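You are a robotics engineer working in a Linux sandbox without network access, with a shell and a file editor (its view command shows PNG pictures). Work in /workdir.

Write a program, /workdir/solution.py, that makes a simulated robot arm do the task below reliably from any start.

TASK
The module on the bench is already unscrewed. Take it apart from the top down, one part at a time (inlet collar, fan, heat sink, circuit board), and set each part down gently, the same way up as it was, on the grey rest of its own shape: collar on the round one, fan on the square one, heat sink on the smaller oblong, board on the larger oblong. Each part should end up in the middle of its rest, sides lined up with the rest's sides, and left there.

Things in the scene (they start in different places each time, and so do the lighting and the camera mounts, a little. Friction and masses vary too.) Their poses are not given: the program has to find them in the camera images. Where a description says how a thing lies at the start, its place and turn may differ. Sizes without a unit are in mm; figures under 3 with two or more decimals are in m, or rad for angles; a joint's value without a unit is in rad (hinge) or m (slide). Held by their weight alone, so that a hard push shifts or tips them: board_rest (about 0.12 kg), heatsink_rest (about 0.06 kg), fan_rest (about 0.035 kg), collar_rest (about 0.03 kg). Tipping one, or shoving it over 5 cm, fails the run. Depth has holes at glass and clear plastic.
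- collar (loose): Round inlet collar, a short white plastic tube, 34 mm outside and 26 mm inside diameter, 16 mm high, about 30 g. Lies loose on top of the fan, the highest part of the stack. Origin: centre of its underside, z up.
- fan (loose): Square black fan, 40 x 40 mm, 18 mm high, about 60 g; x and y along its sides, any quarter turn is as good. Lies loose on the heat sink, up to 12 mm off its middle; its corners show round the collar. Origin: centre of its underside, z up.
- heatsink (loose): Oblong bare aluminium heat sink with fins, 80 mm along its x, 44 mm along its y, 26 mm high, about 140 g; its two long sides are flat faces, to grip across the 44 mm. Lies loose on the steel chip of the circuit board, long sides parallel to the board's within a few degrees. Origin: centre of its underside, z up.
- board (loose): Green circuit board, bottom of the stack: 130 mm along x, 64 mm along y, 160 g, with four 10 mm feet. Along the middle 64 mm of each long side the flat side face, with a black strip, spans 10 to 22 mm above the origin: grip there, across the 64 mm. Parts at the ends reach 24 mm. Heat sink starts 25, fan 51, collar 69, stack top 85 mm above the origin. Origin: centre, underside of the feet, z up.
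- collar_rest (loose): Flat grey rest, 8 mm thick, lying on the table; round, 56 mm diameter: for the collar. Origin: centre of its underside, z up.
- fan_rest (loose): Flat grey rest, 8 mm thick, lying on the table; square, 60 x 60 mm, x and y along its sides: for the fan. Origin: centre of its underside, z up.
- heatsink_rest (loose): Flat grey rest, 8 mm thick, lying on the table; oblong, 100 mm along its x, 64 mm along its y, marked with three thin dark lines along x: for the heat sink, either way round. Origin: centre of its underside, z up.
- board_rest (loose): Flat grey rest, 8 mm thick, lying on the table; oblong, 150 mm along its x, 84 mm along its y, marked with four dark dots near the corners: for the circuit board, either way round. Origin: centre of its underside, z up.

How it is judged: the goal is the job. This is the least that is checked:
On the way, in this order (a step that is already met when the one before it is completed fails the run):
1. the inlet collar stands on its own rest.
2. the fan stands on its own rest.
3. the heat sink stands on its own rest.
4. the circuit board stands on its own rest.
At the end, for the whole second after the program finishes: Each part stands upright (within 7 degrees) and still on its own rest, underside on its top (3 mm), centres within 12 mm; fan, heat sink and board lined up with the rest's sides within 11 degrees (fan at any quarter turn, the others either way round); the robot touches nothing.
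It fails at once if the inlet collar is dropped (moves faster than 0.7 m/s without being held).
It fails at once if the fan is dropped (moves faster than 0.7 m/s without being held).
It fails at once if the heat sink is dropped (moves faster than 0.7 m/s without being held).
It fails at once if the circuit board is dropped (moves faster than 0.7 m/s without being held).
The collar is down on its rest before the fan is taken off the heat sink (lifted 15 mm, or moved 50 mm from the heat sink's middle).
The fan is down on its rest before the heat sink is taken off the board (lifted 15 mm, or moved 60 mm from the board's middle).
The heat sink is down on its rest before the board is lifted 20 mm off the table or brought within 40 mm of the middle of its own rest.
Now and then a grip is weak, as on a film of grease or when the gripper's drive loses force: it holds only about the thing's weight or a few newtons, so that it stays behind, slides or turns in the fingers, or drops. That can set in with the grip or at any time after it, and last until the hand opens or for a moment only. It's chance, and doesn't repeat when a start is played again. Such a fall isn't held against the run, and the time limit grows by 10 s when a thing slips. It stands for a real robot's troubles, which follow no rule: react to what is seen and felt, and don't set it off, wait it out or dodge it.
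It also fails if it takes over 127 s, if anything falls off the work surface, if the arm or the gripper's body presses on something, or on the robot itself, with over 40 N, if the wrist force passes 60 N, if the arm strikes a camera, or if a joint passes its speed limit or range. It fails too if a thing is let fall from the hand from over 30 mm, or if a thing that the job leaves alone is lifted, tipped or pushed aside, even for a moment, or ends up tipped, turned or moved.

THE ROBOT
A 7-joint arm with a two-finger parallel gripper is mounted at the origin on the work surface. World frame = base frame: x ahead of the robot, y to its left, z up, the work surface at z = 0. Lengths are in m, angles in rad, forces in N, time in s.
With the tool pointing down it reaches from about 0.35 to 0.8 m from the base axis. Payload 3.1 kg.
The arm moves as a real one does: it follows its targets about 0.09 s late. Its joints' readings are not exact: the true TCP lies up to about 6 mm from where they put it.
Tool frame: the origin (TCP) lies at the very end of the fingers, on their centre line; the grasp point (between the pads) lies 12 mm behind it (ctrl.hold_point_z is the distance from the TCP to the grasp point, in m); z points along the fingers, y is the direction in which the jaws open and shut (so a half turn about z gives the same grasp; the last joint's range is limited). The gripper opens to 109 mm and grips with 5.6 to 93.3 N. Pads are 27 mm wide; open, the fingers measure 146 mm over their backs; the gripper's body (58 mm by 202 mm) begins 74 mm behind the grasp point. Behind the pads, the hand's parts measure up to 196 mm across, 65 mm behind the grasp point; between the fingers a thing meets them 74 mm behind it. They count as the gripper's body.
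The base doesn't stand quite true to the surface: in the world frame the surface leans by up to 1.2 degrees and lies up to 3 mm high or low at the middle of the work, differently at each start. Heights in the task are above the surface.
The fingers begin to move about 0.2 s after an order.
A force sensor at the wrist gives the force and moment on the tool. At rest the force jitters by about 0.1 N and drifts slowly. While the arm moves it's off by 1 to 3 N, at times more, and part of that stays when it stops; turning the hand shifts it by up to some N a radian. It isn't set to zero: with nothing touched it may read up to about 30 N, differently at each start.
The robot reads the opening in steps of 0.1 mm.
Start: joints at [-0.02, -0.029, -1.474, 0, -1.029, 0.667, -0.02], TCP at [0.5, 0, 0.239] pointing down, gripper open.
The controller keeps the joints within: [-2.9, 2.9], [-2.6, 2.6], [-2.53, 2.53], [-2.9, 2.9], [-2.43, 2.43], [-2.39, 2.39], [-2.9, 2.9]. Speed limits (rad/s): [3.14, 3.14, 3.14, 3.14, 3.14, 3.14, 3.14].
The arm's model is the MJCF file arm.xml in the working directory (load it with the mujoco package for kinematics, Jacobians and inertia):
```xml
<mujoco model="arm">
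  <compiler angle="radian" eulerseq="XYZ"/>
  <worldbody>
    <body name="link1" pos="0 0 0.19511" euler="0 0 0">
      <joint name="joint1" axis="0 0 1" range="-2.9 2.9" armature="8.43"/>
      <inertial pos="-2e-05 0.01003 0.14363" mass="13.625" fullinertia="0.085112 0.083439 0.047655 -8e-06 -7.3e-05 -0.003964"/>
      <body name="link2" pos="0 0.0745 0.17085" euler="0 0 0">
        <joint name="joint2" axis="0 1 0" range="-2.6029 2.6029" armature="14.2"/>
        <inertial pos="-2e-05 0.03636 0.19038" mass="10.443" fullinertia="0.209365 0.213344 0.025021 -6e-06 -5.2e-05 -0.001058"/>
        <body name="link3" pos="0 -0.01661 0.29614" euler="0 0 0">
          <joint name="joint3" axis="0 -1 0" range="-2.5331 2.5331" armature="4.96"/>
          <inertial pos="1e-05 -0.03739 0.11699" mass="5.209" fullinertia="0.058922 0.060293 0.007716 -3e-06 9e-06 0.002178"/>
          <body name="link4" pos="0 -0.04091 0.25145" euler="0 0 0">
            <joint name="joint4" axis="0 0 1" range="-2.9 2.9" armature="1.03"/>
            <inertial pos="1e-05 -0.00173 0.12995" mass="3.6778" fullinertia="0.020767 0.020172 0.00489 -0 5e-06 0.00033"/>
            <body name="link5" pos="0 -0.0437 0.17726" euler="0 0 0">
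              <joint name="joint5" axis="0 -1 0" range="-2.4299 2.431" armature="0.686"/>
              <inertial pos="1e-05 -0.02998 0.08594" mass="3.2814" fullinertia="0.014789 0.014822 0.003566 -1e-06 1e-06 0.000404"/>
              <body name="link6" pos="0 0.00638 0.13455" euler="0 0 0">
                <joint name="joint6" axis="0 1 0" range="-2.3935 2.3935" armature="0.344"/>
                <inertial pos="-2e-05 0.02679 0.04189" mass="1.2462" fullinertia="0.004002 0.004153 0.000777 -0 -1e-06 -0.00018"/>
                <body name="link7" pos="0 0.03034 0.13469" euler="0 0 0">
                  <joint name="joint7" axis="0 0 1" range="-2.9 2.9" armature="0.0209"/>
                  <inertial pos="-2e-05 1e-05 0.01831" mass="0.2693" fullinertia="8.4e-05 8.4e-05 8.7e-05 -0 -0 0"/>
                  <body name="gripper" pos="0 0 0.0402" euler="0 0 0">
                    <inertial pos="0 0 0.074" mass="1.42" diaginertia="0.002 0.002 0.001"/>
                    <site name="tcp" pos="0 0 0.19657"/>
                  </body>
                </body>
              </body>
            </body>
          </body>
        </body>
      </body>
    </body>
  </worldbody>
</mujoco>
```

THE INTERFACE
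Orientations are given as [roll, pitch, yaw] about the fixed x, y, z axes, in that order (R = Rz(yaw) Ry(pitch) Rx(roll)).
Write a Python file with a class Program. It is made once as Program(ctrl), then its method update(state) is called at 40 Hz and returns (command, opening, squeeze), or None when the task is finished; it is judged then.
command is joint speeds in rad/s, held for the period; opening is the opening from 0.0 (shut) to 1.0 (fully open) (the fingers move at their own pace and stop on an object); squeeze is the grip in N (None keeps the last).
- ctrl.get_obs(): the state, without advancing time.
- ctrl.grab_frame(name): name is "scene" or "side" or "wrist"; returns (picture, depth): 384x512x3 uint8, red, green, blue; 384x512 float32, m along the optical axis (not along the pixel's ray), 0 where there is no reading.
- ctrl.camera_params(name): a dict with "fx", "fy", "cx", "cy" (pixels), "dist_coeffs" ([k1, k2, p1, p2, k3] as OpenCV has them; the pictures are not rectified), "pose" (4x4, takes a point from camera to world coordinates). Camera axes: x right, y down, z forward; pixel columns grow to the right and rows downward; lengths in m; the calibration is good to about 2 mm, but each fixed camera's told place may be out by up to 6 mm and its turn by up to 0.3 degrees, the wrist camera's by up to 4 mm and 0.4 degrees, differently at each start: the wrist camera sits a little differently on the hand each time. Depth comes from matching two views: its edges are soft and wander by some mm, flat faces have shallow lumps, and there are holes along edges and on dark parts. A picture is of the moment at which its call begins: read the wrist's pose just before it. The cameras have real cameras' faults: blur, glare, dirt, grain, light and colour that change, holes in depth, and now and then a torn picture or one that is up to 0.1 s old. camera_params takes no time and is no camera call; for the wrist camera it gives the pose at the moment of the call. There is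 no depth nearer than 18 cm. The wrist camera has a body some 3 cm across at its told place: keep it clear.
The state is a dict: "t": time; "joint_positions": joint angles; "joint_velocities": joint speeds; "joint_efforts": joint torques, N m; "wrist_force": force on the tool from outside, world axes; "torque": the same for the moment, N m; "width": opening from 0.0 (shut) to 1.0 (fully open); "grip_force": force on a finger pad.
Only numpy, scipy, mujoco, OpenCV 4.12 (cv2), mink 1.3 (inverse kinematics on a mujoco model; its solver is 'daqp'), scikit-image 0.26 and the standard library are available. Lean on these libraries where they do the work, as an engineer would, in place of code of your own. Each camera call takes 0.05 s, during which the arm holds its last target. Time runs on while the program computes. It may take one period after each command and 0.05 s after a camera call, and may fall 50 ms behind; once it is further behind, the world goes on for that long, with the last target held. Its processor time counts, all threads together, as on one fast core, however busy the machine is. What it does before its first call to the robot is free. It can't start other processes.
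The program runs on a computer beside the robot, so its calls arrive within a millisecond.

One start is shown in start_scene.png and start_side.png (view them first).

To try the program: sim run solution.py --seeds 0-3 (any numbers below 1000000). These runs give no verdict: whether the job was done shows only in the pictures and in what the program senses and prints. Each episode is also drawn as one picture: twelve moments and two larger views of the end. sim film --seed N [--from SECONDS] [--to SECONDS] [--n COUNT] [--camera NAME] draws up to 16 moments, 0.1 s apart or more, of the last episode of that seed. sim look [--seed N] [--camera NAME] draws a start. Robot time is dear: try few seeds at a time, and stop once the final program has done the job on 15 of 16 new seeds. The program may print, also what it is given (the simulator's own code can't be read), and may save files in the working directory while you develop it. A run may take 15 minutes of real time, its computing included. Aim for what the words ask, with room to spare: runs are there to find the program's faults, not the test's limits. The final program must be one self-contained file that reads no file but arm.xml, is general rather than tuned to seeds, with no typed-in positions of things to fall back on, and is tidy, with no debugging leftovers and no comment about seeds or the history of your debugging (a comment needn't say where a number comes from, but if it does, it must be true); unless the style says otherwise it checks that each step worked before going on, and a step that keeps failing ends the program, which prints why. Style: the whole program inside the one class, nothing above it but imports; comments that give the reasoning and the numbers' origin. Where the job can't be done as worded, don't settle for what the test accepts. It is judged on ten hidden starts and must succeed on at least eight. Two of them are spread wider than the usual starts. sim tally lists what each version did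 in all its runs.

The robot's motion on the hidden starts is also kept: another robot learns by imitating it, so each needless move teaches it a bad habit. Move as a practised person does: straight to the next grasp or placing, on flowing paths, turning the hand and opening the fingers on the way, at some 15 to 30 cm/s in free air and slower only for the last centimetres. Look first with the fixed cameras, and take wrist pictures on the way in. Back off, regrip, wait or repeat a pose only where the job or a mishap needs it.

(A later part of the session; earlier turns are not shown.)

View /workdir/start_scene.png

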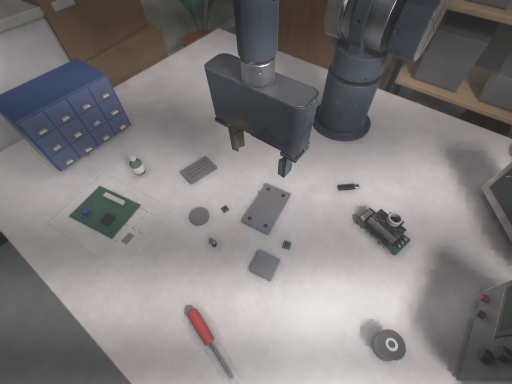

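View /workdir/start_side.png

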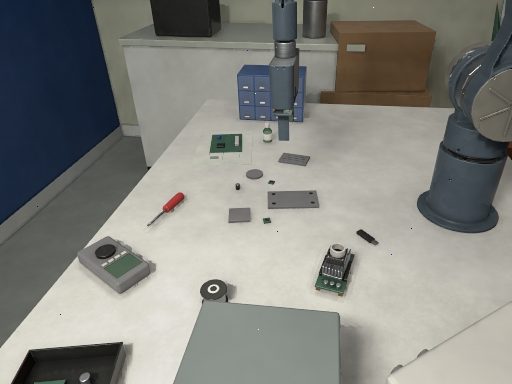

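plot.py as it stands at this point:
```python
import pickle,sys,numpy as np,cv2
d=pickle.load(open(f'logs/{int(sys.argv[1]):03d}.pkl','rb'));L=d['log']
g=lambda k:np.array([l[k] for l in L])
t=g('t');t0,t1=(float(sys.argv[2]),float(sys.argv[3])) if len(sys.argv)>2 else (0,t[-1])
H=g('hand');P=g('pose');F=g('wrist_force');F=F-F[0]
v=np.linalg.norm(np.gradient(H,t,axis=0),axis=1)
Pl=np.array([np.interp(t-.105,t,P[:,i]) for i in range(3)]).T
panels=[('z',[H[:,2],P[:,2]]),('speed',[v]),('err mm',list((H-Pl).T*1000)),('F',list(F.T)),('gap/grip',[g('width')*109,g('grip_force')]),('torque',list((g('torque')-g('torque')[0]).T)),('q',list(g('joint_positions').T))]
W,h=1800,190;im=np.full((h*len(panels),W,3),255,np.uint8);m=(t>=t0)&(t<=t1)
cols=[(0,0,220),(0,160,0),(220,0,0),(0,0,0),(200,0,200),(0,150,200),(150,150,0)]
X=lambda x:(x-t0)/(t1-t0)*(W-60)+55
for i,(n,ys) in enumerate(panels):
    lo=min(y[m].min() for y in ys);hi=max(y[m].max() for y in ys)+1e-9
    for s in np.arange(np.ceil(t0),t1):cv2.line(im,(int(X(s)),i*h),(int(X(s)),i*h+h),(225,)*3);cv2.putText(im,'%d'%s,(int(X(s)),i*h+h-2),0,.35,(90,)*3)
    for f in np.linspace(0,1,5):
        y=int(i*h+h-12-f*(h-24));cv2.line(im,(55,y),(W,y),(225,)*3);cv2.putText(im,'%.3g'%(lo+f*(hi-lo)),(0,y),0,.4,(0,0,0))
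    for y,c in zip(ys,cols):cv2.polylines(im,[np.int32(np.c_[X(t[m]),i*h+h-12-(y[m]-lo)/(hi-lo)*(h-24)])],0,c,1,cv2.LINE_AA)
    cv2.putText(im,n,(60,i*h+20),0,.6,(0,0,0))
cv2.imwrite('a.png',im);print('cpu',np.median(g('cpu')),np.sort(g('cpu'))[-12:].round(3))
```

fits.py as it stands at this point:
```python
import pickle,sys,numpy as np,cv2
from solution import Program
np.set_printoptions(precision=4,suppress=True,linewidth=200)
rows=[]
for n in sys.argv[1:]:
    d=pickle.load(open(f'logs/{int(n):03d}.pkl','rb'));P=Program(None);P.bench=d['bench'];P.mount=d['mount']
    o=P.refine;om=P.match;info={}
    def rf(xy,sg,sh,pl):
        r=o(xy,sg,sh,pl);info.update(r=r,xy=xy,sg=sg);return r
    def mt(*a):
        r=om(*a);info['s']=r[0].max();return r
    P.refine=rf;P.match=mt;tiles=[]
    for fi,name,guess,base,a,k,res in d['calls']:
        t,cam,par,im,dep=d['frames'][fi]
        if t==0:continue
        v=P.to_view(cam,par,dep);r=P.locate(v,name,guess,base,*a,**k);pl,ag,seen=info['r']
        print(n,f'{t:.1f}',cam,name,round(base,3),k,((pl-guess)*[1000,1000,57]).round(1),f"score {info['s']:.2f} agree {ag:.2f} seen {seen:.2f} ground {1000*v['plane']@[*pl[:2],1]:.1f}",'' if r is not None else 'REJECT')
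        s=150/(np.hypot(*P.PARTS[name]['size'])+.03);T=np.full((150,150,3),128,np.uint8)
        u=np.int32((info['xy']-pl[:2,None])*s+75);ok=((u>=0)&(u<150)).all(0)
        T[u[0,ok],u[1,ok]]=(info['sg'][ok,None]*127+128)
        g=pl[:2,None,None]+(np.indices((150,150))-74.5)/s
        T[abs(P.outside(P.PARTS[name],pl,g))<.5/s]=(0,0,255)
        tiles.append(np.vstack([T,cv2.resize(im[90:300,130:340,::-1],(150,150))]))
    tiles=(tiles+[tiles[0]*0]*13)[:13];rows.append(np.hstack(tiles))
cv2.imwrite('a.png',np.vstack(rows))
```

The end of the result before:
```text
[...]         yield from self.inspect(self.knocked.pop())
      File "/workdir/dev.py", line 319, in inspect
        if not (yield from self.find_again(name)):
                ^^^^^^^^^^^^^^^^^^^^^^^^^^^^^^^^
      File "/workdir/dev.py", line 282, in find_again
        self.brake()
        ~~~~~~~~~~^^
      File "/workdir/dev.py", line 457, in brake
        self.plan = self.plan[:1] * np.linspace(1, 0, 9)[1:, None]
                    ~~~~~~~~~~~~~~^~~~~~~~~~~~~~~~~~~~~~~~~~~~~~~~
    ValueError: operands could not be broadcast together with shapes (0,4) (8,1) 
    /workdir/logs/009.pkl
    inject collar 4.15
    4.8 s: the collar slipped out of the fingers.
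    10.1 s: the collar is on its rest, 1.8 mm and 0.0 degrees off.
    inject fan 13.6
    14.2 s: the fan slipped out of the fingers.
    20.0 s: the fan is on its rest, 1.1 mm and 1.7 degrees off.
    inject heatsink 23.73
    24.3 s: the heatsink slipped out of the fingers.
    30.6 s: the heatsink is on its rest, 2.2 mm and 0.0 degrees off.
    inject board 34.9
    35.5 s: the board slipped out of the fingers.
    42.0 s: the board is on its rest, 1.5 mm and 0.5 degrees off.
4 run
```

```bash
cd /workdir; wc -l solution.py; cat > fr.py <<'E'
import pickle,sys,numpy as np,cv2
rows=[]
for a in sys.argv[1:]:
    n,t0=a.split(':');d=pickle.load(open(f'logs/{int(n):03d}.pkl','rb'));T=[];last=-1
    for t,cam,p,im,dep in d['frames']:
        if t>=float(t0) and t!=last:
            last=t;g=im[:300,56:456,::-1].astype(float);g=np.uint8(np.clip(g/np.percentile(g,95),0,1)**.8*255).copy();cv2.putText(g,f'{n} {t:.1f} {cam}',(5,20),0,.6,(0,0,255),2);T.append(g)
    rows.append(np.hstack((T+[T[0]*0]*5)[:5]))
cv2.imwrite('a.png',np.vstack(rows))
E
python fr.py 11:7 10:1 8:32; python plot.py 8 31 42.4 >/dev/null; cp a.png b.png;python fr.py 11:7 10:1 8:32; python fits.py 11 10 8 | cut -c1-130;python fr.py 11:7 10:1 8:32
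```

View /workdir/a.png

View /workdir/b.png

```text
834 solution.py
11 1.6 wrist collar 0.069 {} [-2.7  0.6  0. ] score 0.75 agree 0.95 seen 1.00 ground 0.3 
11 1.6 wrist fan 0.051 {'ceiling': 0.095} [-2.9  0.4 -3.2] score 0.81 agree 0.94 seen 0.83 ground 0.3 
11 1.6 wrist heatsink 0.025 {'ceiling': 0.095} [ 0.9 -2.8  1.6] score 0.68 agree 0.91 seen 0.83 ground 0.3 
11 1.6 wrist board 0.0 {'ceiling': 0.095} [-0.6  1.7 -1.1] score 0.69 agree 0.93 seen 0.67 ground 0.3 
11 5.4 wrist collar 0.008 {} [-4.   0.1  0. ] score 0.78 agree 0.96 seen 1.00 ground 0.8 
11 6.3 wrist fan 0.051 {} [-0.3 -0.5  1.1] score 0.66 agree 0.84 seen 1.00 ground 0.4 
11 6.3 wrist heatsink 0.025 {'ceiling': 0.095} [-0.3 -0.3  0. ] score 0.68 agree 0.89 seen 1.00 ground 0.3 
11 6.3 wrist board 0.0 {'ceiling': 0.095} [ 0.1 -0.7  0.3] score 0.67 agree 0.96 seen 0.67 ground 0.3 
11 10.8 wrist fan 0.015 {} [ 8.8  0.3 -6.9] score 0.21 agree 0.31 seen 1.00 ground 0.3 REJECT
10 2.2 wrist collar 0.069 {} [ 0.7 -0.9  0. ] score 0.73 agree 0.94 seen 1.00 ground 0.4 
10 2.2 wrist fan 0.051 {'ceiling': 0.095} [ 2.2  0.4 -0.1] score 0.73 agree 0.92 seen 0.88 ground 0.4 
10 2.2 wrist heatsink 0.025 {'ceiling': 0.095} [-1.3  1.4 -0.5] score 0.67 agree 0.82 seen 0.92 ground 0.4 
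10 2.2 wrist board 0.0 {'ceiling': 0.095} [ 0.7 -0.7  0.4] score 0.79 agree 0.95 seen 0.83 ground 0.4 
10 6.8 wrist collar 0.018 {} [-3.  4.  0.] score 0.33 agree 0.65 seen 1.00 ground -0.3 
8 2.1 wrist collar 0.069 {} [0.2 2.4 0. ] score 0.74 agree 0.95 seen 1.00 ground -0.3 
8 2.1 wrist fan 0.051 {'ceiling': 0.095} [ 1.7  4.  -0.7] score 0.78 agree 0.90 seen 0.83 ground -0.3 
8 2.1 wrist heatsink 0.025 {'ceiling': 0.095} [-0.6 -0.6 -1. ] score 0.73 agree 0.84 seen 0.96 ground -0.3 
8 2.1 wrist board 0.0 {'ceiling': 0.095} [ 1.   1.1 -0.2] score 0.80 agree 0.92 seen 1.00 ground -0.3 
8 6.7 wrist collar 0.0 {} [0.4 0.9 0. ] score 0.67 agree 0.89 seen 1.00 ground -0.1 
8 10.9 wrist collar 0.008 {} [1.7 0.5 0. ] score 0.69 agree 0.95 seen 1.00 ground 15.0 
8 13.0 wrist fan 0.051 {} [-0.7  0.2  0.4] score 0.62 agree 0.79 seen 1.00 ground -0.4 
8 13.0 wrist heatsink 0.025 {'ceiling': 0.095} [0.  0.5 0.2] score 0.73 agree 0.87 seen 0.88 ground -0.3 
8 13.0 wrist board 0.0 {'ceiling': 0.095} [ 0.5  0.3 -0. ] score 0.80 agree 0.98 seen 0.92 ground -0.3 
8 17.4 wrist fan 0.001 {} [-0.   1.2 -0.1] score 0.62 agree 0.81 seen 1.00 ground -1.2 
8 20.8 wrist fan 0.008 {} [-0.9 -0.2 -0.6] score 0.70 agree 0.90 seen 1.00 ground -1.5 
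8 22.2 wrist heatsink 0.025 {} [ 0.   0.1 -0.1] score 0.71 agree 0.87 seen 1.00 ground -0.4 
8 22.2 wrist board 0.0 {'ceiling': 0.095} [ 0.2  0.3 -0.1] score 0.82 agree 0.98 seen 1.00 ground -0.4 
8 26.7 wrist heatsink 0.0 {} [ 2.6  4.9 -0.1] score 0.73 agree 0.87 seen 0.96 ground 0.2 
8 30.2 wrist heatsink 0.008 {} [-0.2 -0.6 -0. ] score 0.74 agree 0.88 seen 1.00 ground 0.6 
8 31.8 wrist board 0.0 {} [ 0.1  0.2 -0.1] score 0.86 agree 0.98 seen 1.00 ground -0.4 
8 34.4 wrist board 0.0 {} [-0.6  0.8  0.4] score 0.87 agree 0.98 seen 1.00 ground -0.3 
8 37.5 wrist board 0.0 {} [-0.4  1.3  0.4] score 0.89 agree 0.98 seen 1.00 ground -0.3 
8 41.8 wrist board 0.008 {} [-0.8 -0.3 -0. ] score 0.77 agree 0.99 seen 0.88 ground -0.3 
8 42.2 wrist board 0.008 {} [-0.3 -0.3 -0.3] score 0.88 agree 0.99 seen 1.00 ground -0.2
```

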